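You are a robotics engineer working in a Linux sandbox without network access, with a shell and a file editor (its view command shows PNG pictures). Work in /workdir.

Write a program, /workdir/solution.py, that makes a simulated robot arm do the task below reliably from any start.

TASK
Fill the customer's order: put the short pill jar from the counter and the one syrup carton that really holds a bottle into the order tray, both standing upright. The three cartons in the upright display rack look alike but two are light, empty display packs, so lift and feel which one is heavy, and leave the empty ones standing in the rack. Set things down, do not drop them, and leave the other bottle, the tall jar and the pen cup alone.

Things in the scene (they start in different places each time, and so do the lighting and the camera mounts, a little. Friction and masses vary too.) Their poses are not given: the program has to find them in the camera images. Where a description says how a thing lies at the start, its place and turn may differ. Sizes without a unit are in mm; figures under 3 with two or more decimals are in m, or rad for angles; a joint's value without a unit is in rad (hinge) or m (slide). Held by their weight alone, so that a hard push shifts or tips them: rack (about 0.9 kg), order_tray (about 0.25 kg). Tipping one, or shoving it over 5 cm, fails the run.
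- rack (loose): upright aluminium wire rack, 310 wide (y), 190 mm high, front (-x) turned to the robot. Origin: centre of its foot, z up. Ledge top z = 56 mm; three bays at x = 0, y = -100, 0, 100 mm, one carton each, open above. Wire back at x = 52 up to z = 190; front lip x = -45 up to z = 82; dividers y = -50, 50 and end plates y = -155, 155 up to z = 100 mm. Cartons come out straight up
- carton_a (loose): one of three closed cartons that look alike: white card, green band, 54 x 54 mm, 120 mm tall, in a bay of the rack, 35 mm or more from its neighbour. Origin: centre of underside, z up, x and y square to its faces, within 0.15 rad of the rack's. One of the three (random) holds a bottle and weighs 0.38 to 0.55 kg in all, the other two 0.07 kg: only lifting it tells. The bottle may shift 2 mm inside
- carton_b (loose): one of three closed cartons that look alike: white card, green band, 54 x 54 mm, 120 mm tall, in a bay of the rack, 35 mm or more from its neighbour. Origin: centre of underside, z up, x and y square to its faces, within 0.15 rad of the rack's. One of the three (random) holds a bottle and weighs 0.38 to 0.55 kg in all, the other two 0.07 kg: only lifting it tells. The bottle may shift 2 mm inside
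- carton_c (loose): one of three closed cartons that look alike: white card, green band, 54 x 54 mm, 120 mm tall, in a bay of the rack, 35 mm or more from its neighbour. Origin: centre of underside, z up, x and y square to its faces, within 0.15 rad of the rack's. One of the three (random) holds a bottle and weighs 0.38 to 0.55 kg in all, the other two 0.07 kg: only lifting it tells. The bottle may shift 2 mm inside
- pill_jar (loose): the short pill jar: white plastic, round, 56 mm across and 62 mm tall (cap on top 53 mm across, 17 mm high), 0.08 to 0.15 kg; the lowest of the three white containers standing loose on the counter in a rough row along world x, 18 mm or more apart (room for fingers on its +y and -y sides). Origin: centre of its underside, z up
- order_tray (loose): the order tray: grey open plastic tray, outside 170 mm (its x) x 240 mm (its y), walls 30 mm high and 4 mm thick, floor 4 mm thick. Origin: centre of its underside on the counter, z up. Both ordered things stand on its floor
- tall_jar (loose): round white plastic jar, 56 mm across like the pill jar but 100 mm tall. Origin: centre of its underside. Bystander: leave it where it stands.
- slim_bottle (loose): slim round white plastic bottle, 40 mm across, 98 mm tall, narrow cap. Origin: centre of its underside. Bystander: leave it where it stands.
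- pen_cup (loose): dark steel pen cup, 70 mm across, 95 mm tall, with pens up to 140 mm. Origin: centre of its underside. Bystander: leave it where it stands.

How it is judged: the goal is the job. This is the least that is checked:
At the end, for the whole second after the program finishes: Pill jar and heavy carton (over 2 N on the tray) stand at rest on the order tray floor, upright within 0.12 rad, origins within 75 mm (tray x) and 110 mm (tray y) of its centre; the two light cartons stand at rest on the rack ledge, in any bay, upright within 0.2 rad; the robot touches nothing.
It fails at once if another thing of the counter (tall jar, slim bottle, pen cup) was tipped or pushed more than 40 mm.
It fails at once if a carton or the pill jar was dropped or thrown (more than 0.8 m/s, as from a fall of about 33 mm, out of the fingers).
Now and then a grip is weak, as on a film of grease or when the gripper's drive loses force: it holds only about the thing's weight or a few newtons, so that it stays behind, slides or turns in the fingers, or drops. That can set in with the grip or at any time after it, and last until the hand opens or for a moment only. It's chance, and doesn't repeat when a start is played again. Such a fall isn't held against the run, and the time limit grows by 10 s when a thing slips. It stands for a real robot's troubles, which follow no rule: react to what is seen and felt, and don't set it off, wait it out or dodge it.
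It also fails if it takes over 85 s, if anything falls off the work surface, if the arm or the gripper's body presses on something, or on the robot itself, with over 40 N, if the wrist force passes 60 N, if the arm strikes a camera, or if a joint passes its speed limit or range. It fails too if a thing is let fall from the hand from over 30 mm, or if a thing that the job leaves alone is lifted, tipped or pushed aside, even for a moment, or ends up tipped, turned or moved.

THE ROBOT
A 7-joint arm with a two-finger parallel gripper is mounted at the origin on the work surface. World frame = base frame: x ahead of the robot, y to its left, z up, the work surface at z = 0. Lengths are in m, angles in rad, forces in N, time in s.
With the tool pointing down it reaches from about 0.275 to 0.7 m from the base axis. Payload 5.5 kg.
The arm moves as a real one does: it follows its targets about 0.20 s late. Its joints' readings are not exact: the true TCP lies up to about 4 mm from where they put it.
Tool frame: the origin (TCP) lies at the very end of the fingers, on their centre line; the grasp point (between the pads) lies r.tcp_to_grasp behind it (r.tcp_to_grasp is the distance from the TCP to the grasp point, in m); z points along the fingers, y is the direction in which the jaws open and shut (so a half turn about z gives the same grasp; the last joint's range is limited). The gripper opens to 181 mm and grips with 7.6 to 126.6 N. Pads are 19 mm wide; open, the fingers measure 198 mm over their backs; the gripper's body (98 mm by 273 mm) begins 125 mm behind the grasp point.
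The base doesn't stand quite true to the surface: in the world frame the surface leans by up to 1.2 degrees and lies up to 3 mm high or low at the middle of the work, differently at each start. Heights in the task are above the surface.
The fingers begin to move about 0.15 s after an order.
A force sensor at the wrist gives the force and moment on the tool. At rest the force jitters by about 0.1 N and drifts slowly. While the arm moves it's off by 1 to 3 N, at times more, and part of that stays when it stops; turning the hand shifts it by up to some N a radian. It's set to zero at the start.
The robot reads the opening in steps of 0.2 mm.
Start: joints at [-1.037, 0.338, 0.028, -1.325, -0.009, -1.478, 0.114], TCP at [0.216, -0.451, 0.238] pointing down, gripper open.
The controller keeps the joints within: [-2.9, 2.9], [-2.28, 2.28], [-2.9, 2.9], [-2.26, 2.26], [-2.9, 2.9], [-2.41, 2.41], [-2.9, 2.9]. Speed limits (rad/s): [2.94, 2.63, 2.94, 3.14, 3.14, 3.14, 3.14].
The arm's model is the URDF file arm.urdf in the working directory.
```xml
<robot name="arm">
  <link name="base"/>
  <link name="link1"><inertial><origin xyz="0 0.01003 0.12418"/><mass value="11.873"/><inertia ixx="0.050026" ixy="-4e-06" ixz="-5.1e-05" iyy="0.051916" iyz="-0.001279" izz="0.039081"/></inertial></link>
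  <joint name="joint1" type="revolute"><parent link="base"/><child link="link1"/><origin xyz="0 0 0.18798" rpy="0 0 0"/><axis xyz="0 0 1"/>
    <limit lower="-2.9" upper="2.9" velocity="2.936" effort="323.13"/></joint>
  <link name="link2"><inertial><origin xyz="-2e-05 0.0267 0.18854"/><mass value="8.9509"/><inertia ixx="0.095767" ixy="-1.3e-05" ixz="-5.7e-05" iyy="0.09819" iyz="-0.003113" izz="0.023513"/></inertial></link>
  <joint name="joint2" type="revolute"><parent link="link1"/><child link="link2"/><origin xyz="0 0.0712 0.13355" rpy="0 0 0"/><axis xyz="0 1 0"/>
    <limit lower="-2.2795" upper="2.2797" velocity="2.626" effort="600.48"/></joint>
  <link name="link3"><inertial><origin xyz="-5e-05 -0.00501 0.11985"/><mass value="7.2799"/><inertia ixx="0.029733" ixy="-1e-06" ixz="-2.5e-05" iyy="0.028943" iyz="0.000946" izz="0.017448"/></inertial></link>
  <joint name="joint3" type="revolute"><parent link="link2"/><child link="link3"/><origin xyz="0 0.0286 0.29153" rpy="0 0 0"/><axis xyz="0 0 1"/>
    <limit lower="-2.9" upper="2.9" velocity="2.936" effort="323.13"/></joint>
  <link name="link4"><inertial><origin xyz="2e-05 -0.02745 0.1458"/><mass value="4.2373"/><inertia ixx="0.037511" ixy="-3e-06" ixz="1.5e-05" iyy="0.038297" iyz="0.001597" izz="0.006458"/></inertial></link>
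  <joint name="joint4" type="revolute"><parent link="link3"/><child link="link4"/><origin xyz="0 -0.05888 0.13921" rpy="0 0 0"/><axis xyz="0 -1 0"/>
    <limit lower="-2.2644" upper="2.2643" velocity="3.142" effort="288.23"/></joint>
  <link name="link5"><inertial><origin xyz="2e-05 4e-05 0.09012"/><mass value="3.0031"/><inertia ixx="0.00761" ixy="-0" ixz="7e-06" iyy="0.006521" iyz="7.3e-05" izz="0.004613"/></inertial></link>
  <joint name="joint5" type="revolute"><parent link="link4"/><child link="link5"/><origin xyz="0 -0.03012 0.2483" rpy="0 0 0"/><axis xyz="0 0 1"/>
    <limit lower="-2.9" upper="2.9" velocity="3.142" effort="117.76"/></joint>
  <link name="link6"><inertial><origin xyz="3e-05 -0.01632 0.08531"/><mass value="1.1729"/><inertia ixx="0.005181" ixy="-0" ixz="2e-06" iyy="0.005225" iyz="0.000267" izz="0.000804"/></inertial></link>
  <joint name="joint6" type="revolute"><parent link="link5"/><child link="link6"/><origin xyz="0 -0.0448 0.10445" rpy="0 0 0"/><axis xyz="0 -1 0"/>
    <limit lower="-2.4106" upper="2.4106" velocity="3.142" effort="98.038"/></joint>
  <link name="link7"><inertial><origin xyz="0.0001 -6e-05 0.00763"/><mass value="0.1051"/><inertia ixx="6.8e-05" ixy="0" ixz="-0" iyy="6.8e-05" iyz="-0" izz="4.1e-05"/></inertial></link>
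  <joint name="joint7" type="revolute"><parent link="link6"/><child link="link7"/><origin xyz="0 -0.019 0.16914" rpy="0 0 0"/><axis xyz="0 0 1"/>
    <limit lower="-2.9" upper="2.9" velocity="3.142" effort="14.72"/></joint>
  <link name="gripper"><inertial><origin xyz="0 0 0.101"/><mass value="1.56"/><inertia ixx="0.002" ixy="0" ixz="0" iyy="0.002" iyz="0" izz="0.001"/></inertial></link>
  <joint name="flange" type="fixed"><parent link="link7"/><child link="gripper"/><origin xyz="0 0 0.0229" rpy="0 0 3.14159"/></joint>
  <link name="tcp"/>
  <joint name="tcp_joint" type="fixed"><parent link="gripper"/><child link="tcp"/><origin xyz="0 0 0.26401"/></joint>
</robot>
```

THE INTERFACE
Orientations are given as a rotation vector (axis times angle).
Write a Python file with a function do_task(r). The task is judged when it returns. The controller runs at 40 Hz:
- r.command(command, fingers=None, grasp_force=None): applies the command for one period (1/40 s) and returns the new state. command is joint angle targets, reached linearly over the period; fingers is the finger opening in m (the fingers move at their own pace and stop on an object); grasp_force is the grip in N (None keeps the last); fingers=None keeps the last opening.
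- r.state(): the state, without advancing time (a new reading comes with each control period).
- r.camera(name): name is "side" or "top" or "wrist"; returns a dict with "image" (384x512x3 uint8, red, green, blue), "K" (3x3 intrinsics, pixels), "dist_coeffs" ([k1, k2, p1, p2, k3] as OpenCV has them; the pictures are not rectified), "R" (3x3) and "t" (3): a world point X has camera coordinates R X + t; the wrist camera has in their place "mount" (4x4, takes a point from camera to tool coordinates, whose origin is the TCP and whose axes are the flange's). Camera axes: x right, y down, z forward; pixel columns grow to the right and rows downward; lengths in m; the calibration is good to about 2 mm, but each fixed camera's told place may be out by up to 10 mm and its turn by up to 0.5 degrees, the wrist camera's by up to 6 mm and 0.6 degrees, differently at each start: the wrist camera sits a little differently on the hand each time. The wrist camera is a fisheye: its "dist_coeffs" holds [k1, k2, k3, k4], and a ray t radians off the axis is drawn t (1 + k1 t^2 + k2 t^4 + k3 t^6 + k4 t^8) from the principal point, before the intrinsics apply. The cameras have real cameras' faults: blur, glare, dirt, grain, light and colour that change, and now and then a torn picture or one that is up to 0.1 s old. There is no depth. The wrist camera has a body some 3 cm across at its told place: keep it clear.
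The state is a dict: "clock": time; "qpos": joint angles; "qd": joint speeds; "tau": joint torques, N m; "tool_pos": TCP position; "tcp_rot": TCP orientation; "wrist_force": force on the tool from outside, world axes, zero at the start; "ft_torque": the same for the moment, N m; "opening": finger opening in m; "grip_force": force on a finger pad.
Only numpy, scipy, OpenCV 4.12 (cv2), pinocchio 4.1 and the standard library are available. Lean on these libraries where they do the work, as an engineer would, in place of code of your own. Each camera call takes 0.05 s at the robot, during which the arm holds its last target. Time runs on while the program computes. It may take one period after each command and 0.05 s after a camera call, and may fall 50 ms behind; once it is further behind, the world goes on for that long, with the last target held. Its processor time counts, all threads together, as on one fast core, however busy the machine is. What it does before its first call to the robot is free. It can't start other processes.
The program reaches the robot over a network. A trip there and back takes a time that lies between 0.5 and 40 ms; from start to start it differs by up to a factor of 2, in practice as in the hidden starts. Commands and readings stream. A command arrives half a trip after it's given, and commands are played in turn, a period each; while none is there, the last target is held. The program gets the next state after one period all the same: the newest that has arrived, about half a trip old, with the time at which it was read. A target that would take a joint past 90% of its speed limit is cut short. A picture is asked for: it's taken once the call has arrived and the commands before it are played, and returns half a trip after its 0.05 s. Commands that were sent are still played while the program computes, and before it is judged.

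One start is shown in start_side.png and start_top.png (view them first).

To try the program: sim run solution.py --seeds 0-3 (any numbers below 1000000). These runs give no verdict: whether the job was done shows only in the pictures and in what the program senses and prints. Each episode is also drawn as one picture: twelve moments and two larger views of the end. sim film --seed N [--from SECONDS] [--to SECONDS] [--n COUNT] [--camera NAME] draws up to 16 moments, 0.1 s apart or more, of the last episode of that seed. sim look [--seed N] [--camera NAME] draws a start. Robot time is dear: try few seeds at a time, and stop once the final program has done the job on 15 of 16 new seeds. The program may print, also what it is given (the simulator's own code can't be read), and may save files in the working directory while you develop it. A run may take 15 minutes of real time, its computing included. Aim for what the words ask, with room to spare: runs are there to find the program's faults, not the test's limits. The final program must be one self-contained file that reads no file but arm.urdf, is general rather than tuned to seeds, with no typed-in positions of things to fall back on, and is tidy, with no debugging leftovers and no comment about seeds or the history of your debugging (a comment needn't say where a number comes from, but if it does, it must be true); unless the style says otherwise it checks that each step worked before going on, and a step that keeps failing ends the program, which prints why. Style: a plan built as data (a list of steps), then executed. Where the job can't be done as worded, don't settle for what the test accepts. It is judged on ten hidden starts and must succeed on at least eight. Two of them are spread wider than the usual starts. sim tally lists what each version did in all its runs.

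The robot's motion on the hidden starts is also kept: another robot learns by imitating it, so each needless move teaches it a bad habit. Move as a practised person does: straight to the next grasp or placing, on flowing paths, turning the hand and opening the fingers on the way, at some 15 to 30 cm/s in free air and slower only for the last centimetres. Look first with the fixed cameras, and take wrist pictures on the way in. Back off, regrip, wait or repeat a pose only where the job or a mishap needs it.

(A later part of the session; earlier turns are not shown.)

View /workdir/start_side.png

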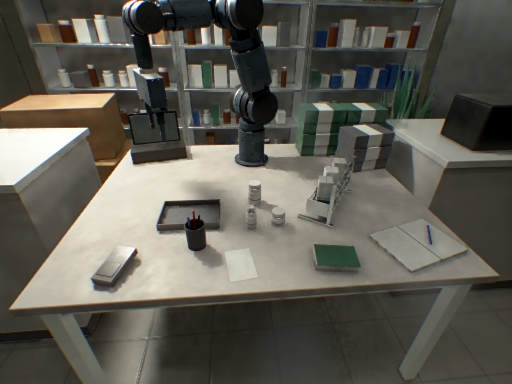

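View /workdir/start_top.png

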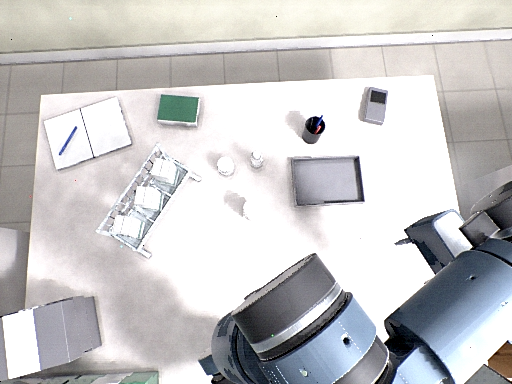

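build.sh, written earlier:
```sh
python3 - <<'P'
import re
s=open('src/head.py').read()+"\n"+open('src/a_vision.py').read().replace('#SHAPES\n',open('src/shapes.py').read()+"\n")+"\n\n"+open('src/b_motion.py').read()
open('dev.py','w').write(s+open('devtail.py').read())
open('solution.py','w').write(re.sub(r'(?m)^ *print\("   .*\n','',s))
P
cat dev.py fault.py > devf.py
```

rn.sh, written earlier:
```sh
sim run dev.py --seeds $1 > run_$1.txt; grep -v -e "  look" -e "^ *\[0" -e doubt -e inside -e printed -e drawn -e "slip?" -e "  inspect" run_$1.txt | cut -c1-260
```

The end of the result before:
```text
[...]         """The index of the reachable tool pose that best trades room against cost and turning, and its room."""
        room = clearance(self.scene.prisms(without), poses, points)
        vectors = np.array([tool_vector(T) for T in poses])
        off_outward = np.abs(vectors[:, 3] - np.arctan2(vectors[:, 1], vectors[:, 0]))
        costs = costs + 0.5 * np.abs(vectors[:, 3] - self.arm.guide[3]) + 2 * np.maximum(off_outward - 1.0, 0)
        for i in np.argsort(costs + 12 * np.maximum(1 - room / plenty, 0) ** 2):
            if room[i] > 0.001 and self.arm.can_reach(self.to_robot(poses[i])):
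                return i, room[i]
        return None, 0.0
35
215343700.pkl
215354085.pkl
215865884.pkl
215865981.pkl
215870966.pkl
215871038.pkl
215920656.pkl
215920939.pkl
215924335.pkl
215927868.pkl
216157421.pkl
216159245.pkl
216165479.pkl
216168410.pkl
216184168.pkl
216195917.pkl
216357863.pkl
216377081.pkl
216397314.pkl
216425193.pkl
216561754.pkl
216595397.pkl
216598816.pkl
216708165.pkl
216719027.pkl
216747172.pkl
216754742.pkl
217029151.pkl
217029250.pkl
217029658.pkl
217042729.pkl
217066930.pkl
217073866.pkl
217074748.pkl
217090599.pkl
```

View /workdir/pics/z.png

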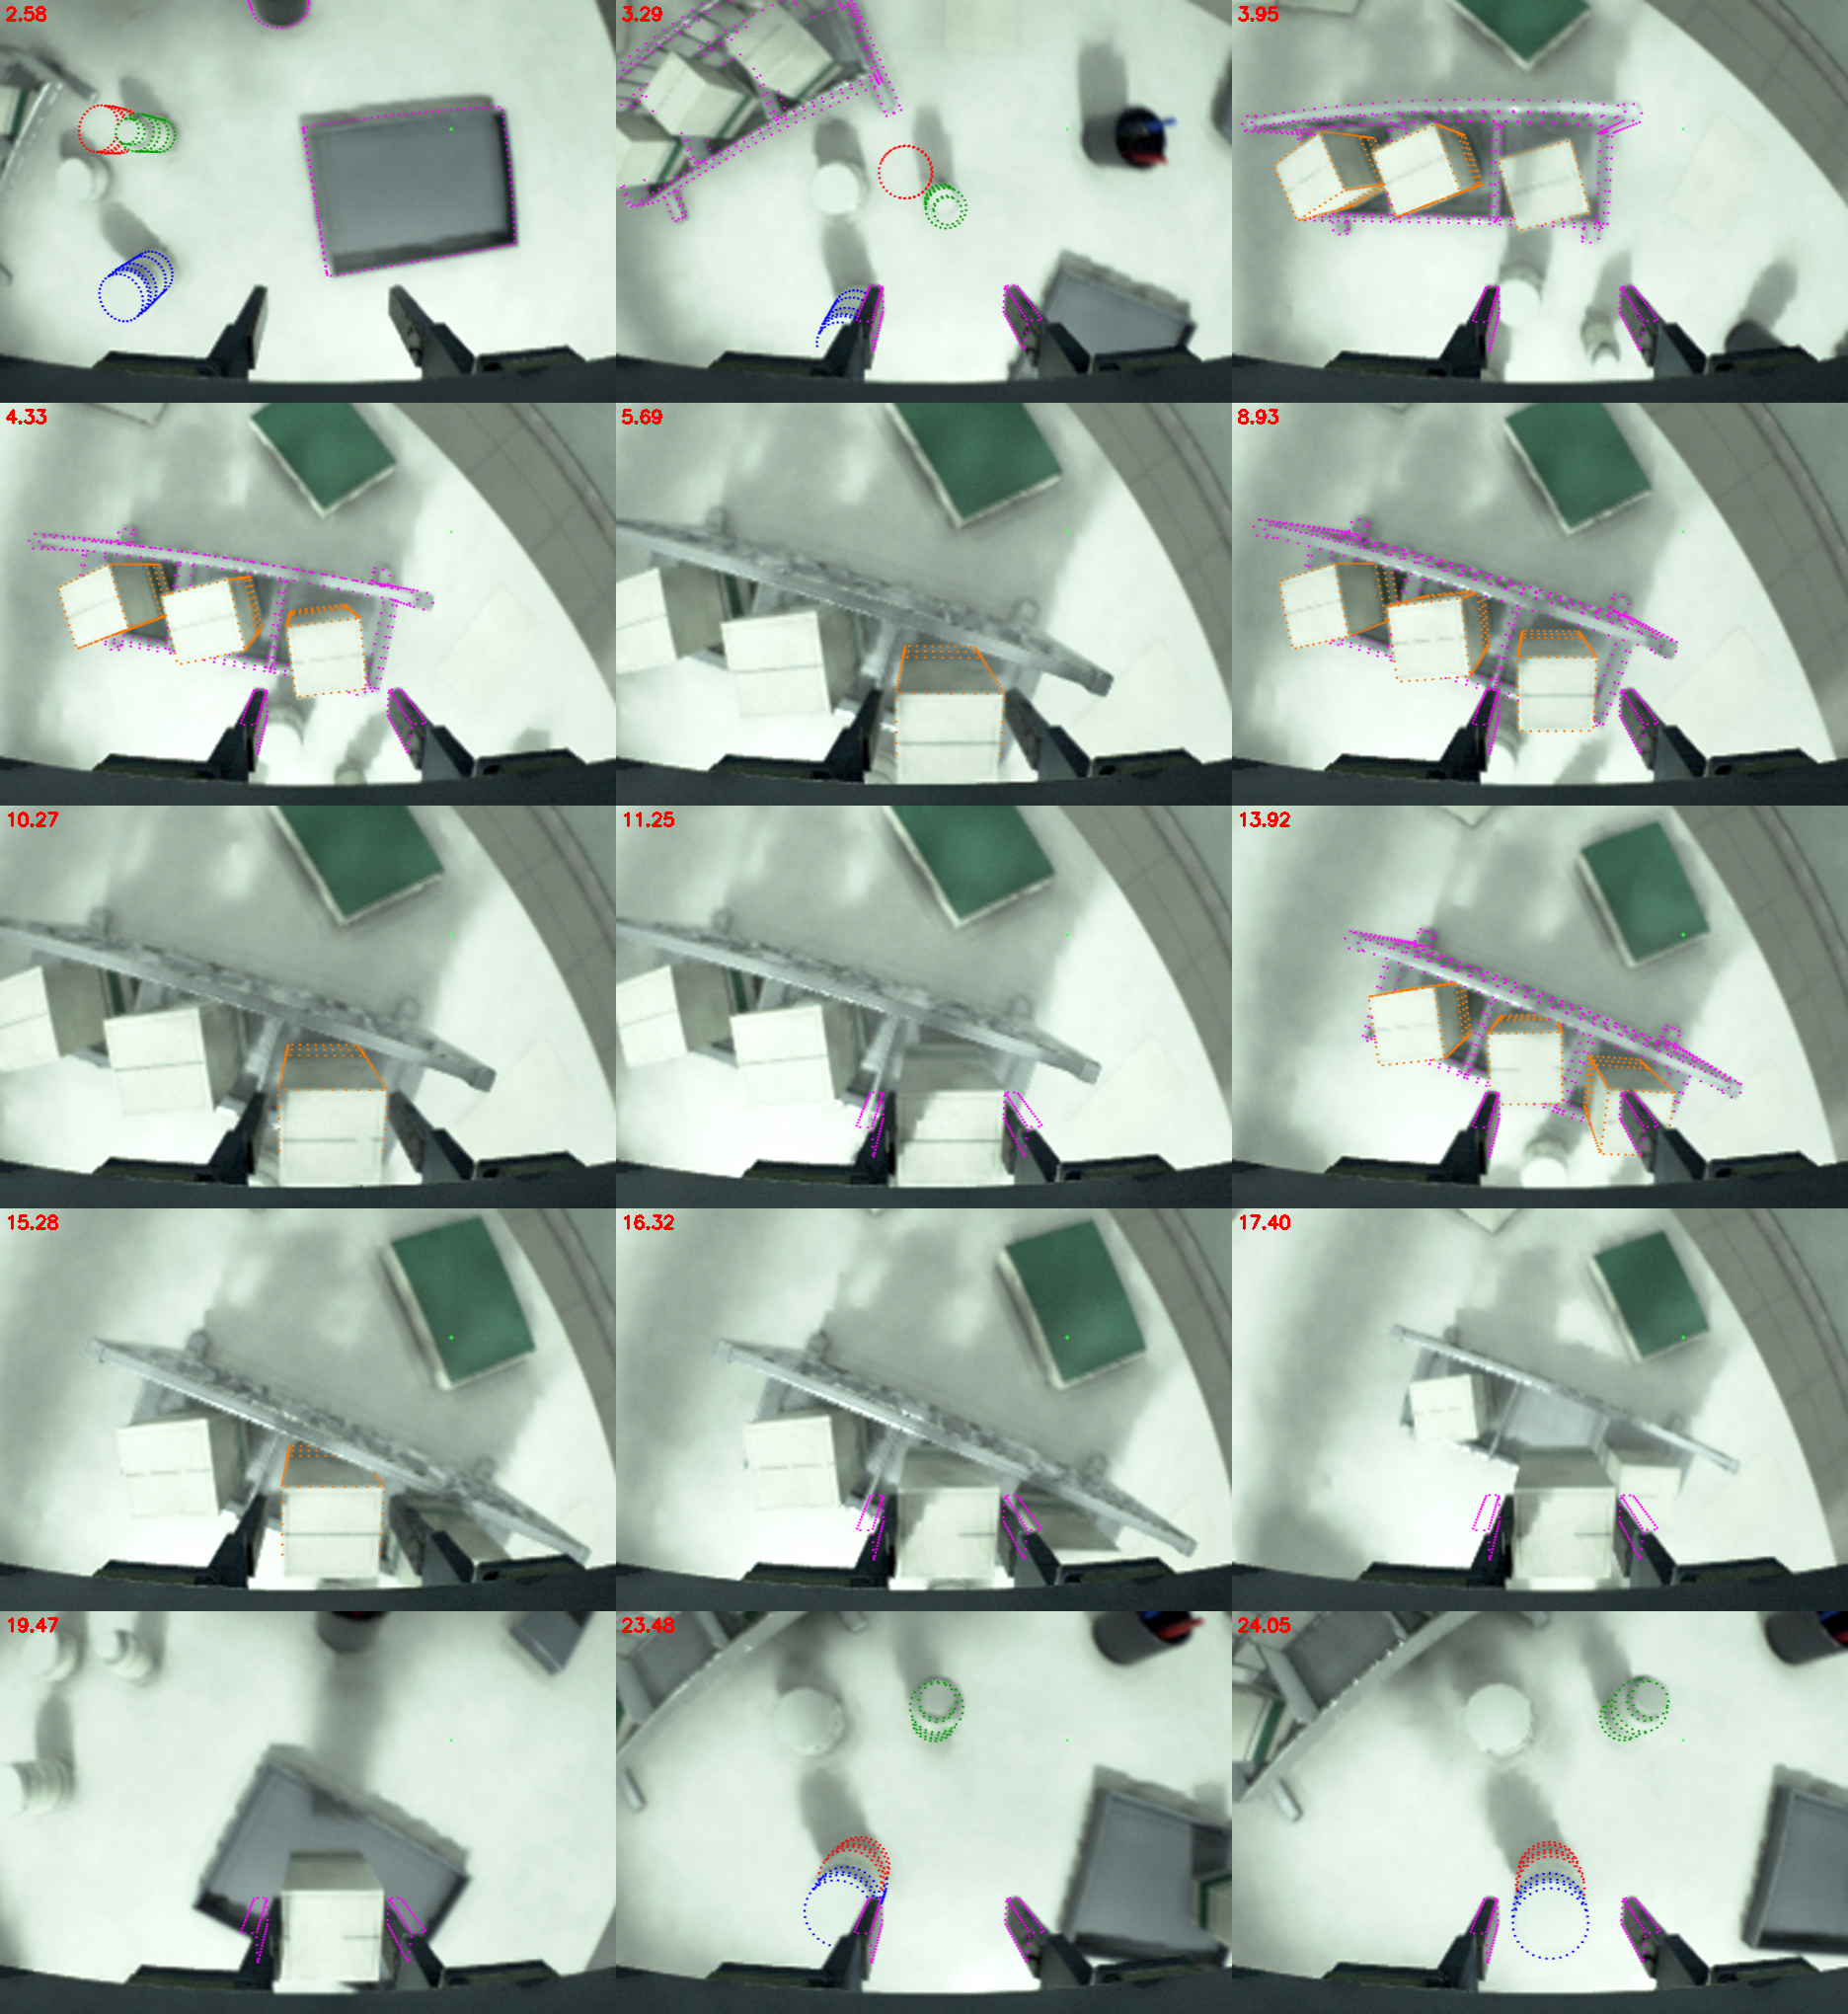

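```bash
cd /workdir && sed -n 335,385p src/a_vision.py; cat > tj.py <<'E'
from lg import *
import copy
def spin(st):
    return S.pin.computeFrameJacobian(S.MODEL,S.MODEL.createData(),st['qpos'],S.MODEL.getFrameId('tcp'),S.pin.LOCAL)@st['qd']
def replay(tag):
    log,pics,sn=load(tag)
    shots={n:[p[1] for p in pics[:7] if p[0]==n] for n in('top','side','wrist')}
    st=pics[0][2]; sc=S.Scene(shots,S.twist(np.r_[st['tool_pos'],st['tcp_rot']])); sc.survey()
    first=np.array([sc.local[j][:2,3] for j in S.JARS]); Q=[]
    for i,names in((7,("tray","cup",*S.JARS)),(8,("fingers","rack",*S.JARS))):
        n,c,a,b=pics[i]; v=sc.wrist_view(c,b,spin(b),names); q=[sc.fuse(v,k) for k in names]; Q.append(q[2:]); sc.keep(v)
    for i in (9,10):
        n,c,a,b=pics[i]; v=sc.wrist_view(c,b,spin(b),("fingers","rack")); [sc.fuse(v,k) for k in("fingers","rack",*S.CARTONS)]
    return sc,first,np.array(Q),pics
if __name__=='__main__':
    R=[]
    for f in sorted(glob.glob('logs/*')):
        tag=f[5:-4]
        try: sc,first,Q,pics=replay(tag)
        except Exception as e: print(tag,e); continue
        R.append((tag,sc))
        o=[]
        for mode in (True,False):
            s=copy.deepcopy(sc); t=time.process_time(); q=s.find_jars(nearby=mode); t=time.process_time()-t
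            o.append((np.array([s.local[j][:2,3] for j in S.JARS]),q,t))
        print(tag,first.ravel().round(2),Q.max(0).round(2),*['| d %.3f q %.2f t %.2f'%(np.abs(p-first).max(),q,t) for p,q,t in o],o[1][0].ravel().round(2) if np.abs(o[1][0]-first).max()>.02 else '')
E
python3 tj.py
```

```text
            eye = np.linalg.inv(T)[:3, 3]
            bearing = (eye[0] - places[:, 0] + 1j * (eye[1] - places[:, 1])) / turn
            sector = np.rint(np.angle(bearing) / 0.4)
            for s in np.unique(sector):
                group = np.flatnonzero(sector == s)
                middle = bearing[group].mean()
                points, tangents, polarity = shape.edges(
                    moved(np.linalg.inv(rest), np.array([middle.real, middle.imag, eye[2]])), rest[2, :3])
                pick = np.random.default_rng(0).permutation(len(points))[:count]
                R = (turns[group] @ T[:3, :3].T).astype(np.float32)
                origin = (places[group, :2] @ T[:3, :2].T + T[:3, 3]).astype(np.float32)
                pixel, normal, scale = view.normals(moved(rest, points[pick]).astype(np.float32) @ R + origin[:, None],
                                                    (tangents[pick] @ rest[:3, :3].T).astype(np.float32) @ R)
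                seen = view.response(pixel, normal, polarity[pick], blur) * np.minimum(scale * shape.step, 3)
                total[group] += seen.mean(1) * len(points)
        return total

    def search(self, views, base, shape, places, step, keep, rest=np.eye(4)):
        """Coarse-to-fine search from places (x, y, yaw), `step` apart. Returns distinct finds, best first."""
        step = np.array(step)
        around = grid(*[(-1, 0, 1) if s else (0,) for s in step])
        for level, (count, beam) in enumerate(((40, 20 + 10 * keep), (80, 6 + 3 * keep), (200, keep))):
            if level:
                step = step / 2
                places = np.unique((places[:, None] + around * step).reshape(-1, 3).round(5), axis=0)
            places = places[np.argsort(-self.score(views, base, shape, rest, places, round(130 * step[0], 1), count))]
            chosen, free = [], np.ones(len(places), bool)
            apart = (0, 1.5 * step[0], 0.012)[level]
            while len(chosen) < beam and free.any():
                chosen.append(free.argmax())
                free &= np.abs((places - places[chosen[-1]]) * (1, 1, 0.15)).max(1) > apart
            places = places[chosen]
        return places


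class Scene(Belief):
    """What is known of the cameras and of the things on the counter."""

    def __init__(self, shots, hand):
        super().__init__()
        self.put("plane", None, pose(0.5), (0, 0, 0.002, 0.009, 0.009, 0))
        self.put("counter", "plane", pose(-0.5), np.zeros(6))
        self.put("arm", None, np.eye(4), (0.002, 0.002, 0.002, 0, 0, 0))
        self.put("hand", "arm", hand, np.zeros(6))
        self.put("wrist", "hand", np.array(shots["wrist"][0]["mount"]), [0.003] * 3 + [0.005] * 3)
        self.views = []
        for name in ("top", "side"):
            T = np.eye(4)
            T[:3, :3], T[:3, 3] = shots[name][0]["R"], shots[name][0]["t"]
            self.put(name, None, np.linalg.inv(T), [0.005] * 6)
            self.views.append(View(name, shots[name]))
215343700 [ 0.65 -0.14  0.44 -0.02  0.57 -0.07] [0.34 0.23 0.24] | d 0.005 q 0.42 t 0.28 | d 0.003 q 0.42 t 0.72 
215354085 [ 0.52 -0.14  0.57 -0.06  0.69 -0.03] [0.33 0.25 0.31] | d 0.002 q 0.43 t 0.26 | d 0.003 q 0.42 t 0.72 
215865884 [ 0.56  0.05  0.47 -0.01  0.64 -0.05] [0.73 0.37 0.3 ] | d 0.008 q 0.42 t 0.32 | d 0.008 q 0.42 t 0.78 
215865981 [ 0.46 -0.1   0.72 -0.04  0.59 -0.03] [0.66 0.32 0.35] | d 0.002 q 0.39 t 0.27 | d 0.003 q 0.39 t 0.80 
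215870966 [ 0.67 -0.12  0.46 -0.01  0.57 -0.01] [0.42 0.5  0.41] | d 0.004 q 0.40 t 0.25 | d 0.004 q 0.40 t 0.74 
215871038 [ 0.52 -0.14  0.57 -0.06  0.69 -0.03] [0.37 0.28 0.27] | d 0.004 q 0.39 t 0.26 | d 0.004 q 0.41 t 0.67 
215920656 [ 0.56  0.05  0.47 -0.01  0.64 -0.05] [0.72 0.37 0.29] | d 0.008 q 0.42 t 0.31 | d 0.007 q 0.42 t 0.78 
215920939 [ 0.46 -0.1   0.72 -0.04  0.59 -0.03] [0.66 0.36 0.34] | d 0.002 q 0.39 t 0.29 | d 0.003 q 0.39 t 0.76 
215924335 [ 0.67 -0.12  0.46 -0.01  0.57 -0.01] [0.42 0.51 0.41] | d 0.004 q 0.41 t 0.28 | d 0.004 q 0.41 t 0.74 
215927868 [ 0.52 -0.14  0.57 -0.06  0.69 -0.03] [0.37 0.28 0.27] | d 0.004 q 0.39 t 0.26 | d 0.003 q 0.41 t 0.76 
216157421 [ 0.67 -0.07  0.55 -0.06  0.49 -0.03] [0.43 0.22 0.29] | d 0.008 q 0.38 t 0.28 | d 0.008 q 0.38 t 0.83 
216159245 [ 0.5  -0.13  0.53 -0.03  0.65 -0.07] [0.37 0.57 0.24] | d 0.002 q 0.44 t 0.26 | d 0.002 q 0.45 t 0.74 
216165479 [ 0.57 -0.1   0.52 -0.02  0.66 -0.07] [0.59 0.34 0.35] | d 0.005 q 0.38 t 0.25 | d 0.005 q 0.37 t 0.75 
216168410 [ 0.54 -0.11  0.7  -0.1   0.43 -0.04] [0.67 0.37 0.34] | d 0.001 q 0.38 t 0.28 | d 0.001 q 0.38 t 0.83 
216184168 [ 0.49  0.03  0.57 -0.06  0.66 -0.05] [0.51 0.46 0.37] | d 0.002 q 0.41 t 0.28 | d 0.004 q 0.41 t 0.77 
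216195917 [ 0.63  0.    0.68 -0.07  0.4  -0.07] [0.45 0.44 0.38] | d 0.002 q 0.46 t 0.25 | d 0.004 q 0.46 t 0.84 
216357863 [ 0.67 -0.07  0.55 -0.06  0.49 -0.03] [0.38 0.26 0.27] | d 0.008 q 0.38 t 0.28 | d 0.008 q 0.37 t 0.78 
216377081 [ 0.49  0.03  0.57 -0.06  0.66 -0.05] [0.48 0.46 0.33] | d 0.002 q 0.41 t 0.28 | d 0.004 q 0.41 t 0.80 
216397314 [ 0.56  0.05  0.47 -0.01  0.64 -0.05] [0.71 0.38 0.29] | d 0.008 q 0.42 t 0.28 | d 0.008 q 0.42 t 0.83 
216425193 [ 0.46 -0.1   0.72 -0.04  0.59 -0.03] [0.64 0.41 0.39] | d 0.003 q 0.40 t 0.25 | d 0.003 q 0.41 t 0.84 
216561754 [ 0.49  0.03  0.57 -0.06  0.66 -0.05] [0.5  0.45 0.35] | d 0.002 q 0.41 t 0.28 | d 0.002 q 0.41 t 0.82 
216595397 [ 0.46 -0.1   0.72 -0.04  0.59 -0.03] [0.64 0.41 0.38] | d 0.003 q 0.40 t 0.39 | d 0.002 q 0.41 t 0.83 
216598816 [ 0.56  0.05  0.47 -0.01  0.64 -0.05] [0.7  0.38 0.28] | d 0.008 q 0.42 t 0.28 | d 0.008 q 0.42 t 0.77 
216708165 [ 0.56  0.05  0.47 -0.01  0.64 -0.05] [0.72 0.37 0.3 ] | d 0.008 q 0.42 t 0.32 | d 0.008 q 0.42 t 0.77 
216719027 [ 0.57 -0.1   0.52 -0.02  0.66 -0.07] [0.54 0.36 0.33] | d 0.005 q 0.37 t 0.26 | d 0.005 q 0.37 t 0.76 
216747172 [ 0.5  -0.13  0.53 -0.03  0.65 -0.07] [0.36 0.56 0.29] | d 0.002 q 0.43 t 0.24 | d 0.002 q 0.44 t 0.78 
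216754742 [ 0.49  0.03  0.57 -0.06  0.66 -0.05] [0.49 0.47 0.34] | d 0.002 q 0.41 t 0.26 | d 0.003 q 0.41 t 0.77 
217029151 [ 0.53  0.05  0.64 -0.03  0.56 -0.04] [0.43 0.28 0.4 ] | d 0.004 q 0.36 t 0.30 | d 0.005 q 0.34 t 0.79 
217029250 [ 0.56 -0.    0.71 -0.03  0.44 -0.01] [0.69 0.36 0.42] | d 0.001 q 0.43 t 0.29 | d 0.001 q 0.43 t 0.83 
217029658 [ 0.66  0.02  0.54 -0.09  0.44 -0.05] [0.5  0.42 0.36] | d 0.002 q 0.38 t 0.28 | d 0.002 q 0.38 t 0.79 
217042729 [ 0.6  -0.05  0.42 -0.03  0.57 -0.1 ] [0.1  0.25 0.31] | d 0.163 q 0.37 t 0.30 | d 0.065 q 0.35 t 0.81 [ 0.57  0.01  0.42 -0.03  0.58 -0.1 ]
217066930 [ 0.42  0.01  0.54 -0.05  0.68 -0.04] [0.35 0.42 0.26] | d 0.006 q 0.38 t 0.28 | d 0.006 q 0.38 t 0.81 
217073866 [ 0.51 -0.    0.69 -0.08  0.58 -0.05] [0.53 0.43 0.32] | d 0.001 q 0.38 t 0.31 | d 0.003 q 0.37 t 0.87 
217074748 [ 0.63 -0.08  0.44 -0.07  0.68 -0.02] [0.35 0.44 0.3 ] | d 0.002 q 0.38 t 0.27 | d 0.002 q 0.38 t 0.78 
217090599 [ 0.62 -0.07  0.56 -0.    0.44 -0.  ] [0.45 0.47 0.41] | d 0.002 q 0.46 t 0.27 | d 0.002 q 0.47 t 0.80
```

```bash
cd /workdir && cat > tj2.py <<'E'
from tj import *
import itertools,inspect,textwrap
src=textwrap.dedent(inspect.getsource(S.Scene.best_row)).replace("    best = max(","    self.table=[(total(c),[o[i][:2] for o,i in zip(options,c)]) for c in itertools.product(*[range(len(o)) for o in options])]\n    best = max(")
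exec(src,S.__dict__); S.Scene.best_row=S.best_row
seen=[]
for f in sorted(glob.glob('logs/*'))[::-1]:
    tag=f[5:-4]; sc,first,Q,pics=replay(tag)
    if any(np.abs(first-x).max()<.015 for x in seen): continue
    seen.append(first); out=[]; truth=None
    for keep in ((0,1,2,3),(1,2,3),(0,2,3),(2,3),(0,1,2),(0,1,3),(1,3),(1,2)):
        s=copy.deepcopy(sc); s.views=[s.views[k] for k in keep]; s.find_jars()
        T=sorted(s.table,key=lambda x:-x[0]); b=T[0]
        if truth is None: truth=np.array(b[1])
        alt=next(t for t in T if np.linalg.norm(t[1][0]-b[1][0])>.02)
        e=np.linalg.norm(np.array(b[1])-truth,axis=1)
        out.append('%4.0f/%3.0f%s'%(b[0],b[0]-alt[0],'PP' if e[0]>.02 else 'x ' if e.max()>.02 else '  '))
    print(tag,*out)
E
python3 tj2.py
```

```text
217090599  452/ 78    348/ 71    360/ 29    259/ 22    392/ 81    268/ 40    176/ 20x   284/ 79  
217074748  418/ 84    316/ 87    353/ 53    252/ 35    287/ 45    301/ 51    200/ 22    187/ 17  
217073866  465/141    360/118    401/ 88    296/ 68    326/110    314/ 55    217/ 48x   216/ 63  
217066930  389/ 64    289/ 34    322/ 49    221/ 16    288/ 31    272/ 30    180/ 19    191/  4  
217042729  143/ 36    165/ 36     93/ 17x   110/ 16x   121/ 49    122/  6    144/  6    144/ 22  
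217029658  455/ 70    357/ 52    401/ 23    299/ 16    295/ 66    316/ 55    226/ 41    200/ 22  
217029250  530/156    411/137    431/ 80    267/ 43    349/109    364/ 93    246/ 72    230/ 60  
217029151  395/ 84    301/ 68    345/ 76    254/ 76    293/ 40    254/ 67    134/ 26x   207/ 36  
216754742  404/ 98    366/ 84    336/ 77    300/ 62    255/ 41    274/ 83    238/ 74    219/ 28  
216747172  408/ 91    309/ 74    318/ 63    224/ 35    282/ 59    330/ 64    210/ 26    186/ 22  
216719027  463/122    348/ 89    403/ 82    271/ 57    324/ 77    321/ 82    213/ 56    213/ 45  
216708165  462/ 91    385/102    358/ 80    215/ 13    293/ 57    339/ 59    255/ 52    211/ 41  
216595397  468/143    367/114    400/102    301/ 93    322/ 78    330/ 85    220/ 48    221/ 40  
216357863  397/ 70    328/ 82    321/ 33    248/ 40    250/ 55    309/ 49    242/ 70    180/ 51x 
216195917  504/119    377/105    418/ 83    301/ 68x   395/ 75    326/ 91    133/ 26x   269/ 55  
216168410  432/114    334/ 71    348/ 48    245/ 36    328/ 48    278/ 51    183/ 10    223/ 47  
215927868  357/ 52    252/ 48    281/ 24    187/ 26    244/ 30    313/ 71    216/ 59    138/ 14  
215924335  432/ 85    342/ 69    395/ 66    295/ 51    253/ 18    316/ 57    229/ 33    156/  2  
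215343700  380/100    247/ 72    296/ 67    157/ 37    302/ 66    311/ 79    172/ 53    170/ 31
```

```bash
cd /workdir && python3 - <<'E'
from ed import Ed
with Ed('src/a_vision.py') as e:
    s=open('src/a_vision.py').read()
    old=s[s.index("    def find_jars(self, nearby"):s.index("    def best_row")]
    e.rep(old,'''    def find_jars(self):
        """Place the three white containers and tell them apart, from all pictures kept.
        Returns the quality of the pill jar's fit."""
        rest = self.blanked(self.views, ("rack", "cup"))
        options = [self.find(rest, shape, 0.008, share=0.35, keep=7) for shape in JARS.values()]
        for (name, shape), place in zip(JARS.items(), self.best_row(self.views, options)):
            self.adopt(name, "counter", shape, place, 0.004)
        return {name: self.fit(self.views, name) for name in JARS}[PILL_JAR]

''')
    e.rep('''                if "hand" not in self.chain(name):
                    S = self.where("counter", name)''','''                if name not in JARS and "hand" not in self.chain(name):
                    S = self.where("counter", name)''')
    e.rep('''key=total)
''','''key=total)
        if total(best) <= 0:
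            raise Mishap("the three white containers are not to be seen")
''')
with Ed('src/b_motion.py') as e:
    e.rep('''        quality = self.scene.find_jars(nearby=True)
        print("   jars", quality)
        if quality < 0.3:
            self.scene.find_jars()
''','''        if self.scene.find_jars() < SEEN:
            raise Mishap(f"the {PILL_JAR} is not to be seen")
''')
    e.rep('''            if not self.weights and far > 0.45:
                looks[:0] = [(0.42, lambda: scene.keep(self.look("tray", "cup", *JARS)[0])),
                             (0.24, lambda: scene.keep(self.look("fingers", "rack", *JARS)[0]))]''','''            if not self.weights and far > 0.3:
                looks[:0] = [(min(0.42, 0.8 * far), lambda: scene.keep(self.look("tray", "cup", *JARS)[0])),
                             (min(0.24, 0.5 * far), lambda: scene.keep(self.look("fingers", "rack", *JARS)[0]))]''')
    e.rep('''            view, quality = self.look("fingers", *dict''','''            view, quality = self.look("fingers", *dict''')
    e.rep('''                quality[name] = self.scene.fuse(view, name)
        print("   ", np.round(list(quality.values()), 2))
''','''                self.scene.fuse(view, name)
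''')
E
sh build.sh; sed -i 's/for mode in (True,False)/for mode in (False,False)/; s/nearby=mode//' tj.py; python3 tj.py | cut -c1-12,48-95,120-
```

```text
215343700 [  [0.34 0.23 0.24] | d 0.003 q 0.57 t 0.77 | d 0.
215354085 [  [0.33 0.25 0.31] | d 0.003 q 0.44 t 0.77 | d 0.
215865884 [  [0.73 0.37 0.3 ] | d 0.008 q 0.74 t 0.84 | d 0.
215865981 [  [0.66 0.32 0.35] | d 0.003 q 0.67 t 0.80 | d 0.
215870966 [  [0.42 0.5  0.41] | d 0.004 q 0.42 t 0.79 | d 0.
215871038 [  [0.37 0.28 0.27] | d 0.004 q 0.43 t 0.77 | d 0.
215920656 [  [0.72 0.37 0.29] | d 0.007 q 0.72 t 0.77 | d 0.
215920939 [  [0.66 0.36 0.34] | d 0.003 q 0.67 t 0.81 | d 0.
215924335 [  [0.42 0.51 0.41] | d 0.004 q 0.42 t 0.72 | d 0.
215927868 [  [0.37 0.28 0.27] | d 0.003 q 0.43 t 0.80 | d 0.
216157421 [  [0.43 0.22 0.29] | d 0.008 q 0.54 t 0.83 | d 0.
216159245 [  [0.37 0.57 0.24] | d 0.002 q 0.45 t 0.76 | d 0.
216165479 [  [0.59 0.34 0.35] | d 0.005 q 0.58 t 0.82 | d 0.
216168410 [  [0.67 0.37 0.34] | d 0.001 q 0.66 t 0.82 | d 0.
216184168 [  [0.51 0.46 0.37] | d 0.004 q 0.51 t 0.76 | d 0.
216195917 [  [0.45 0.44 0.38] | d 0.004 q 0.53 t 0.81 | d 0.
216357863 [  [0.38 0.26 0.27] | d 0.008 q 0.53 t 0.83 | d 0.
216377081 [  [0.48 0.46 0.33] | d 0.004 q 0.49 t 0.73 | d 0.
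216397314 [  [0.71 0.38 0.29] | d 0.008 q 0.72 t 0.78 | d 0.
216425193 [  [0.64 0.41 0.39] | d 0.003 q 0.65 t 0.85 | d 0.
216561754 [  [0.5  0.45 0.35] | d 0.002 q 0.50 t 0.77 | d 0.
216595397 [  [0.64 0.41 0.38] | d 0.002 q 0.65 t 0.83 | d 0.
216598816 [  [0.7  0.38 0.28] | d 0.008 q 0.70 t 0.82 | d 0.
216708165 [  [0.72 0.37 0.3 ] | d 0.008 q 0.72 t 0.82 | d 0.
216719027 [  [0.54 0.36 0.33] | d 0.005 q 0.55 t 0.74 | d 0.
216747172 [  [0.36 0.56 0.29] | d 0.002 q 0.44 t 0.82 | d 0.
216754742 [  [0.49 0.47 0.34] | d 0.003 q 0.50 t 0.79 | d 0.
217029151 [  [0.43 0.28 0.4 ] | d 0.005 q 0.51 t 0.81 | d 0.
217029250 [  [0.69 0.36 0.42] | d 0.001 q 0.71 t 0.86 | d 0.
217029658 [  [0.5  0.42 0.36] | d 0.002 q 0.51 t 0.81 | d 0.
217042729 [  [0.1  0.25 0.31] | d 0.065 q 0.35 t 0.81 | d 0.  0.01  0.42 -0.03  0.58 -0.1 ]
217066930 [  [0.35 0.42 0.26] | d 0.006 q 0.44 t 0.77 | d 0.
217073866 [  [0.53 0.43 0.32] | d 0.003 q 0.58 t 0.88 | d 0.
217074748 [  [0.35 0.44 0.3 ] | d 0.002 q 0.47 t 0.78 | d 0.
217090599 [  [0.45 0.47 0.41] | d 0.002 q 0.47 t 0.73 | d 0.
```

```bash
cd /workdir && python3 - <<'E'
from ed import Ed
with Ed('src/a_vision.py') as e:
    e.rep('''from all pictures kept.
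        Returns the quality of the pill jar's fit."""''','''from all pictures kept."""''')
    e.rep('''        return {name: self.fit(self.views, name) for name in JARS}[PILL_JAR]
''','''        for name in JARS:
            self.fit(self.views, name)
''')
with Ed('src/b_motion.py') as e:
    e.rep('''        if self.scene.find_jars() < SEEN:
            raise Mishap(f"the {PILL_JAR} is not to be seen")
''','''        self.scene.find_jars()
''')
    e.rep('''        best, room = self.choose(poses, np.r_[hand_points(0.08), self.held_points(0.025 * UP)], costs, 0.018)''','''        best, _ = self.choose(poses, np.r_[hand_points(0.08), self.held_points(0.025 * UP)], costs, 0.018)''')
    e.rep('''options[best].round(3), "room %.4f" % room)''','''options[best].round(3))''')
    e.rep('''        away = tool_vector(goal()) - tool_vector(self.guided())
        if np.hypot(*away[:2]) > 0.008 or np.abs(away[3:]).max() > 0.12 or self.arm.state["opening"] < self.opening - 0.02:
            far = np.hypot(*away[:2])
''','''        away = tool_vector(goal()) - tool_vector(self.guided())
        far = np.hypot(*away[:2])
        if far > 0.008 or np.abs(away[3:]).max() > 0.12 or self.arm.state["opening"] < self.opening - 0.02:
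''')
E
sh build.sh; awk 'length>120{print FILENAME": "FNR}' solution.py; python3 -m pyflakes solution.py 2>&1 | head; grep -n "print" solution.py; wc solution.py; sh rn.sh 11-11; cat run_11-11.txt
```

```text
930:        print(message)
1199:            print(f"the {item} weighs {weight:.1f} N")
1308:            print(f"{job.arm.state['clock']:.1f} s, {step.action.__name__}: {mishap}")
1311:                print(f"giving up: {mishap}")
1321:        print("the order is filled")
 1321  8384 68654 solution.py
seed 11: ran (28.12 s, 1.48 s of it while the program computed)
  peaks (forces smoothed over 0.04 s; joint_speed as a share of its limit): {'wrist_N': 23.19, 'joint_speed': 0.33}
       grasp right carton [0.   0.   0.06] 0.024 room 0.0154
    the right carton weighs 0.4 N
       touch 8.33 [ 0.0002 -0.0003 -0.0001] [-2.   1.5 12.3]
       grasp middle carton [0.   0.   0.04] 0.024 room 0.0132
    the middle carton weighs 3.6 N
       place [ 0.    -0.06   0.393]
       touch 17.22 [-0.0001 -0.0002  0.0002] [-0.3 -0.3  3.2]
       grasp pill jar [0.2  0.   0.04] 0.024 room 0.0360
       place [0.    0.045 0.   ]
       touch 25.26 [ 0.0003  0.0001 -0.0003] [-1.   1.8 17.3]
    the order is filled
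    LOG 217744420
1 run
seed 11: ran (28.12 s, 1.48 s of it while the program computed)
  peaks (forces smoothed over 0.04 s; joint_speed as a share of its limit): {'wrist_N': 23.19, 'joint_speed': 0.33}
  printed:
       grasp right carton [0.   0.   0.06] 0.024 room 0.0154
       look 2.79 {'tray': 0.76, 'cup': 0.62, 'pill jar': 0.1, 'tall jar': 0.25, 'slim bottle': 0.31}
       look 3.51 {'fingers': 0.46, 'rack': 0.29, 'pill jar': 0.04, 'tall jar': 0.38, 'slim bottle': 0.21}
       look 4.17 {'fingers': 0.51, 'rack': 0.42}
       look 4.53 {'fingers': 0.53, 'rack': 0.52}
       doubt 0.0017 [ 0.0001 -0.0009  0.0002  0.0089  0.0015 -0.0007]
       look 5.95 {'right carton': 0.46}
       inside [-0.0024  0.0005  0.0624] 0.053807999999999995
       look 7.23 {}
       slip? -0.002 0.48 vs 0.48
    the right carton weighs 0.4 N
       touch 8.33 [ 0.0002 -0.0003 -0.0001] [-2.   1.5 12.3]
       grasp middle carton [0.   0.   0.04] 0.024 room 0.0132
       look 9.89 {'fingers': 0.57, 'rack': 0.39}
       doubt 0.0014 [-0.0005  0.0004  0.0001  0.0051 -0.0005 -0.001 ]
       look 11.30 {'middle carton': 0.5}
       inside [-0.0005  0.0001  0.0757] 0.053807999999999995
       look 12.37 {}
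       slip? 0.0 0.42 vs 0.42
    the middle carton weighs 3.6 N
       place [ 0.    -0.06   0.393]
       look 13.51 {}
       slip? 0.0 0.41 vs 0.41
       look 15.54 {}
       slip? 0.0 0.49 vs 0.49
       touch 17.22 [-0.0001 -0.0002  0.0002] [-0.3 -0.3  3.2]
       grasp pill jar [0.2  0.   0.04] 0.024 room 0.0360
       look 19.77 {'fingers': 0.47, 'pill jar': 0.41, 'tall jar': 0.52, 'slim bottle': 0.23}
       look 20.14 {'fingers': 0.55, 'pill jar': 0.39, 'tall jar': 0.0, 'slim bottle': 0.34}
       doubt 0.0019 [-0.0005 -0.0008 -0.0009  0.     -0.0001 -0.0002]
       look 21.38 {'pill jar': 0.3}
       inside [-0.0004  0.0009  0.0191] 0.055695999999999996
       place [0.    0.045 0.   ]
       touch 25.26 [ 0.0003  0.0001 -0.0003] [-1.   1.8 17.3]
       look 26.70 {'fingers': 0.44}
       inspect [0.64 0.58 0.46 0.55]
    the order is filled
    LOG 217744420
seed 11 drawn, picture: /workdir/pics/film_64_11.png
1 run
```

View /workdir/pics/film_64_11.png

```bash
cd /workdir && python3 - <<'E'
import ast
t=ast.parse(open('solution.py').read())
src=open('solution.py').read()
import re
for f in ast.walk(t):
    if isinstance(f,ast.FunctionDef):
        st={n.id for n in ast.walk(f) if isinstance(n,ast.Name) and isinstance(n.ctx,ast.Store)}
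        ld={n.id for n in ast.walk(f) if isinstance(n,ast.Name) and isinstance(n.ctx,ast.Load)}
        if st-ld-{'_'}: print(f.name,st-ld)
        if len(re.findall(r'\b'+f.name+r'\b',src))<2: print('unused',f.name)
for n in t.body:
    if isinstance(n,ast.Assign):
        for x in ast.walk(n.targets[0]):
            if isinstance(x,ast.Name) and len(re.findall(r'\b'+x.id+r'\b',src))<2: print('unused',x.id)
E
sed -n 40,52p solution.py; sed -n 158,215p solution.py; cat ends.py; sim tally | tail -20
```

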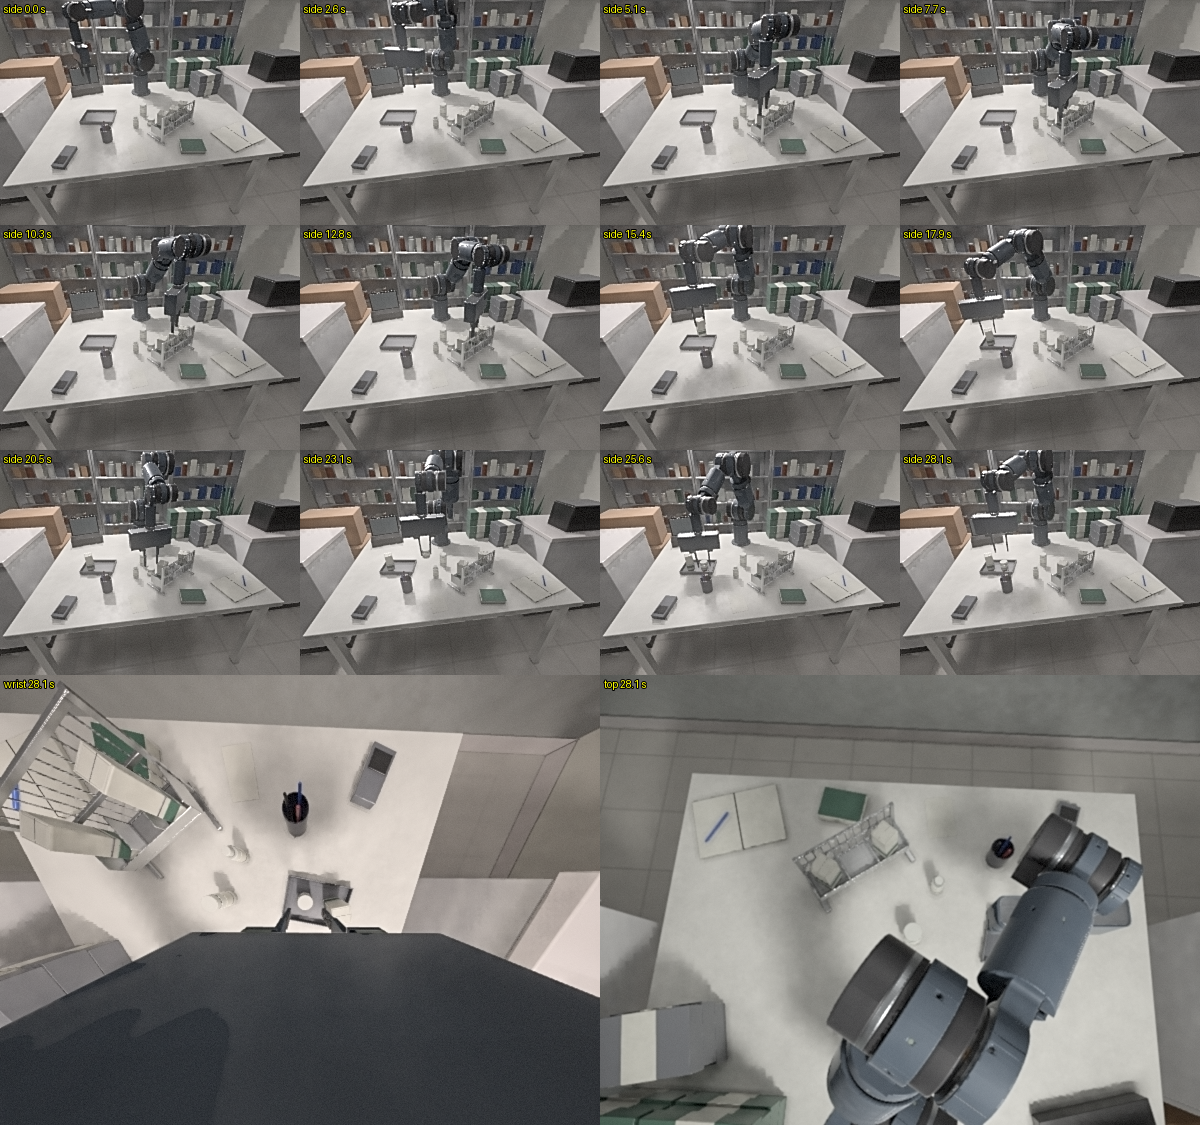

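```text
unused do_task
band {'blue'}
UP = np.array([0.0, 0.0, 1.0])
FLIP = np.diag([1.0, -1.0, -1.0, 1.0])


class Mishap(Exception):
    """A step did not have the effect it should."""


# ---------------------------------------------------------------- geometry

def pose(x=0.0, y=0.0, z=0.0, yaw=0.0):
    c, s = np.cos(yaw), np.sin(yaw)
    return np.array([[c, -s, 0, x], [s, c, 0, y], [0, 0, 1, z], [0, 0, 0, 1.0]])
        ray = eye - points + 1e-9
        blocked = np.zeros(len(points), bool)
        if len(self.boxes):
            enter, leave = 0.0, 1.0
            for k in range(3):
                a = (self.boxes[:, k, :1] + skin - points[:, k]) / ray[:, k]
                b = (self.boxes[:, k, 1:] - skin - points[:, k]) / ray[:, k]
                enter, leave = np.maximum(enter, np.minimum(a, b)), np.minimum(leave, np.maximum(a, b))
            blocked = (enter < leave).any(0)
        for radius, z0, z1 in self.cylinders:
            a, b = (z0 + skin - points[:, 2]) / ray[:, 2], (z1 - skin - points[:, 2]) / ray[:, 2]
            enter, leave = np.maximum(np.minimum(a, b), 0), np.minimum(np.maximum(a, b), 1)
            t = np.clip(-(points[:, :2] * ray[:, :2]).sum(1) / (ray[:, :2] ** 2).sum(1), enter, leave)
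            blocked |= (enter < leave) & (np.hypot(*(points[:, :2] + t[:, None] * ray[:, :2]).T) < radius - skin)
        return blocked


def mirrored(*boxes):
    return [b for x0, x1, y0, y1, z0, z1 in boxes for b in ((x0, x1, y0, y1, z0, z1), (x0, x1, -y1, -y0, z0, z1))]


RACK_BOXES = mirrored((-75, 75, 146, 164, 0, 10), (46, 58, 149, 161, 10, 190),             # feet, posts
                      (-45, 46, 153, 157, 44, 100), (-43, 48, 48, 52, 56, 100))            # end plates, dividers
RACK_BOXES += [(48, 56, -149, 149, 182, 190), (48, 56, -149, 149, 116, 124),               # rails
               (-47, -43, -153, 153, 50, 82), (-43, 56, -153, 153, 50, 56)]                # lip, ledge
RACK = Shape(RACK_BOXES, step=10)
FULL_RACK = Shape(RACK_BOXES + [(-30, 30, y - 30, y + 30, 56, 176) for y in (-100, 0, 100)], drawn=RACK_BOXES, step=10)
CARTON = Shape([(-27, 27, -27, 27, 0, 120)], tone=1,
               drawn=[(-27, 27, -27, 27, 0, 20), (-27, 27, -27, 27, 40, 120)])             # white, around the band
LID = np.array([(point, tangent) for t in np.linspace(-0.024, 0.024, 13) for point, tangent in (
    ((0.027, t, 0.12), (0, 1, 0)), ((0, t, 0.12), (0, 1, 0)),                               # front edge, seam
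    ((0.01 + t / 2, 0.027, 0.12), (1, 0, 0)), ((0.01 + t / 2, -0.027, 0.12), (1, 0, 0)))])   # sides
TRAY = Shape(mirrored((-85, 85, 116, 120, 0, 30))
             + [(-85, -81, -120, 120, 0, 30), (81, 85, -120, 120, 0, 30), (-85, 85, -120, 120, 0, 4)],
             drawn=[(-85, 85, -120, 120, 0, 30)], step=8, tone=-1)
CUP = Shape(cylinders=[(35, 0, 95)], tone=-1)
CUP_WITH_PENS = Shape(cylinders=[(55, 0, 140)])
JARS = {PILL_JAR: Shape(cylinders=[(28, 0, 42), (26.5, 45, 62)], rings=[(28, 16)], step=5, tone=1),
        "tall jar": Shape(cylinders=[(28, 0, 80), (26.5, 83, 100)], rings=[(28, 27), (28, 62)], step=5, tone=1),
        "slim bottle": Shape(cylinders=[(20, 0, 74), (13, 82, 98)], rings=[(20, 26), (20, 56)], step=5, tone=1)}
FOOTPRINTS = {"tray": (0.085, 0.12), "rack": (0.05, 0.16), "cup": (0.025, 0.025)}


def lying(shape, rise=0.0):
    """The pose of a carton or jar on its side, along x and centred over the origin, one end raised by `rise`."""
    return twist((0, 0, 0.028 + rise / 2, 0, np.pi / 2 - np.arcsin(rise / shape.top), 0)) @ pose(z=-shape.top / 2)


def finger_shape(opening):
    """The hand as the wrist camera sees it. The edges of the fingers' ends calibrate that camera."""
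    y = 500 * opening
    return Shape(mirrored((-8.5, 8.5, y, y + 8, -80, -1), (-16, 16, y, y + 12, -136, -80))
                 + [(-29, 29, -150, 150, -230, -133)],
                 drawn=mirrored((-8.5, 8.5, y, y + 8, -60, -1)), step=4, tone=-1)


def hand_points(opening):
    """Points on the finger blades, their shanks, the gripper's body and the wrist, in the tool frame."""
import sys,glob,cv2,numpy as np,os
from lg import *
I=[]
for t in sys.argv[1:]:
    log,pics,sn=load(t); w=[p for p in pics if p[0]=='wrist'][-1][1]['image']; s=[p for p in pics if p[0]=='side'][-1][1]['image']
    n=lambda a:(np.clip((a-a.min())/(np.percentile(a,99.5)-a.min()),0,1)**.9*255).astype(np.uint8)
    o=np.hstack([cv2.resize(n(w[125:255,200:350]*1.),(370,320),interpolation=cv2.INTER_CUBIC),cv2.resize(n(s[130:270,115:375]*1.),(594,320),interpolation=cv2.INTER_CUBIC)])[...,::-1].copy()
    cv2.putText(o,t,(5,18),0,.6,(0,0,255),2);I.append(o)
cv2.imwrite('pics/z.png',tile(I,2))
versions 1-1: 1 runs
version 2, probe.py: 24 runs, on seeds 0-23; peak wrist force 0 N, highest fall 0 mm, largest shift of a thing to be left alone 0 mm
version 3, probe2.py: 1 runs, on seeds 0; peak wrist force 2 N, highest fall 0 mm, largest shift of a thing to be left alone 0 mm
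version 4, dev.py: 2 runs, on seeds 0-1; peak wrist force 60 N, highest fall 1 mm, largest shift of a thing to be left alone 522 mm
version 5, dev.py: 2 runs, on seeds 0-1; peak wrist force 20 N, highest fall 1 mm, largest shift of a thing to be left alone 677 mm
version 6, dev.py: 4 runs, on seeds 1-4; peak wrist force 18 N, highest fall 0 mm, largest shift of a thing to be left alone 14 mm
version 7, dev.py: 4 runs, on seeds 1-4; peak wrist force 24 N, highest fall 4 mm, largest shift of a thing to be left alone 690 mm
version 8, dev.py: 6 runs, on seeds 5-10; peak wrist force 23 N, highest fall 2 mm, largest shift of a thing to be left alone 799 mm
version 9, devf.py: 4 runs, on seeds 3-4,6,9; peak wrist force 56 N, highest fall 1 mm, largest shift of a thing to be left alone 478 mm
version 10, devf.py: 3 runs, on seeds 3-4,9; peak wrist force 23 N, highest fall 1 mm, largest shift of a thing to be left alone 756 mm
version 11, devf.py: 4 runs, on seeds 4-5,8-9; peak wrist force 22 N, highest fall 3 mm, largest shift of a thing to be left alone 771 mm
version 12, dev.py: 8 runs, on seeds 11-18; peak wrist force 25 N, highest fall 1 mm, largest shift of a thing to be left alone 680 mm
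version 13, dev.py: 1 runs, on seeds 11; peak wrist force 23 N, highest fall 1 mm, largest shift of a thing to be left alone 627 mm
The program as it stands hasn't run.
```

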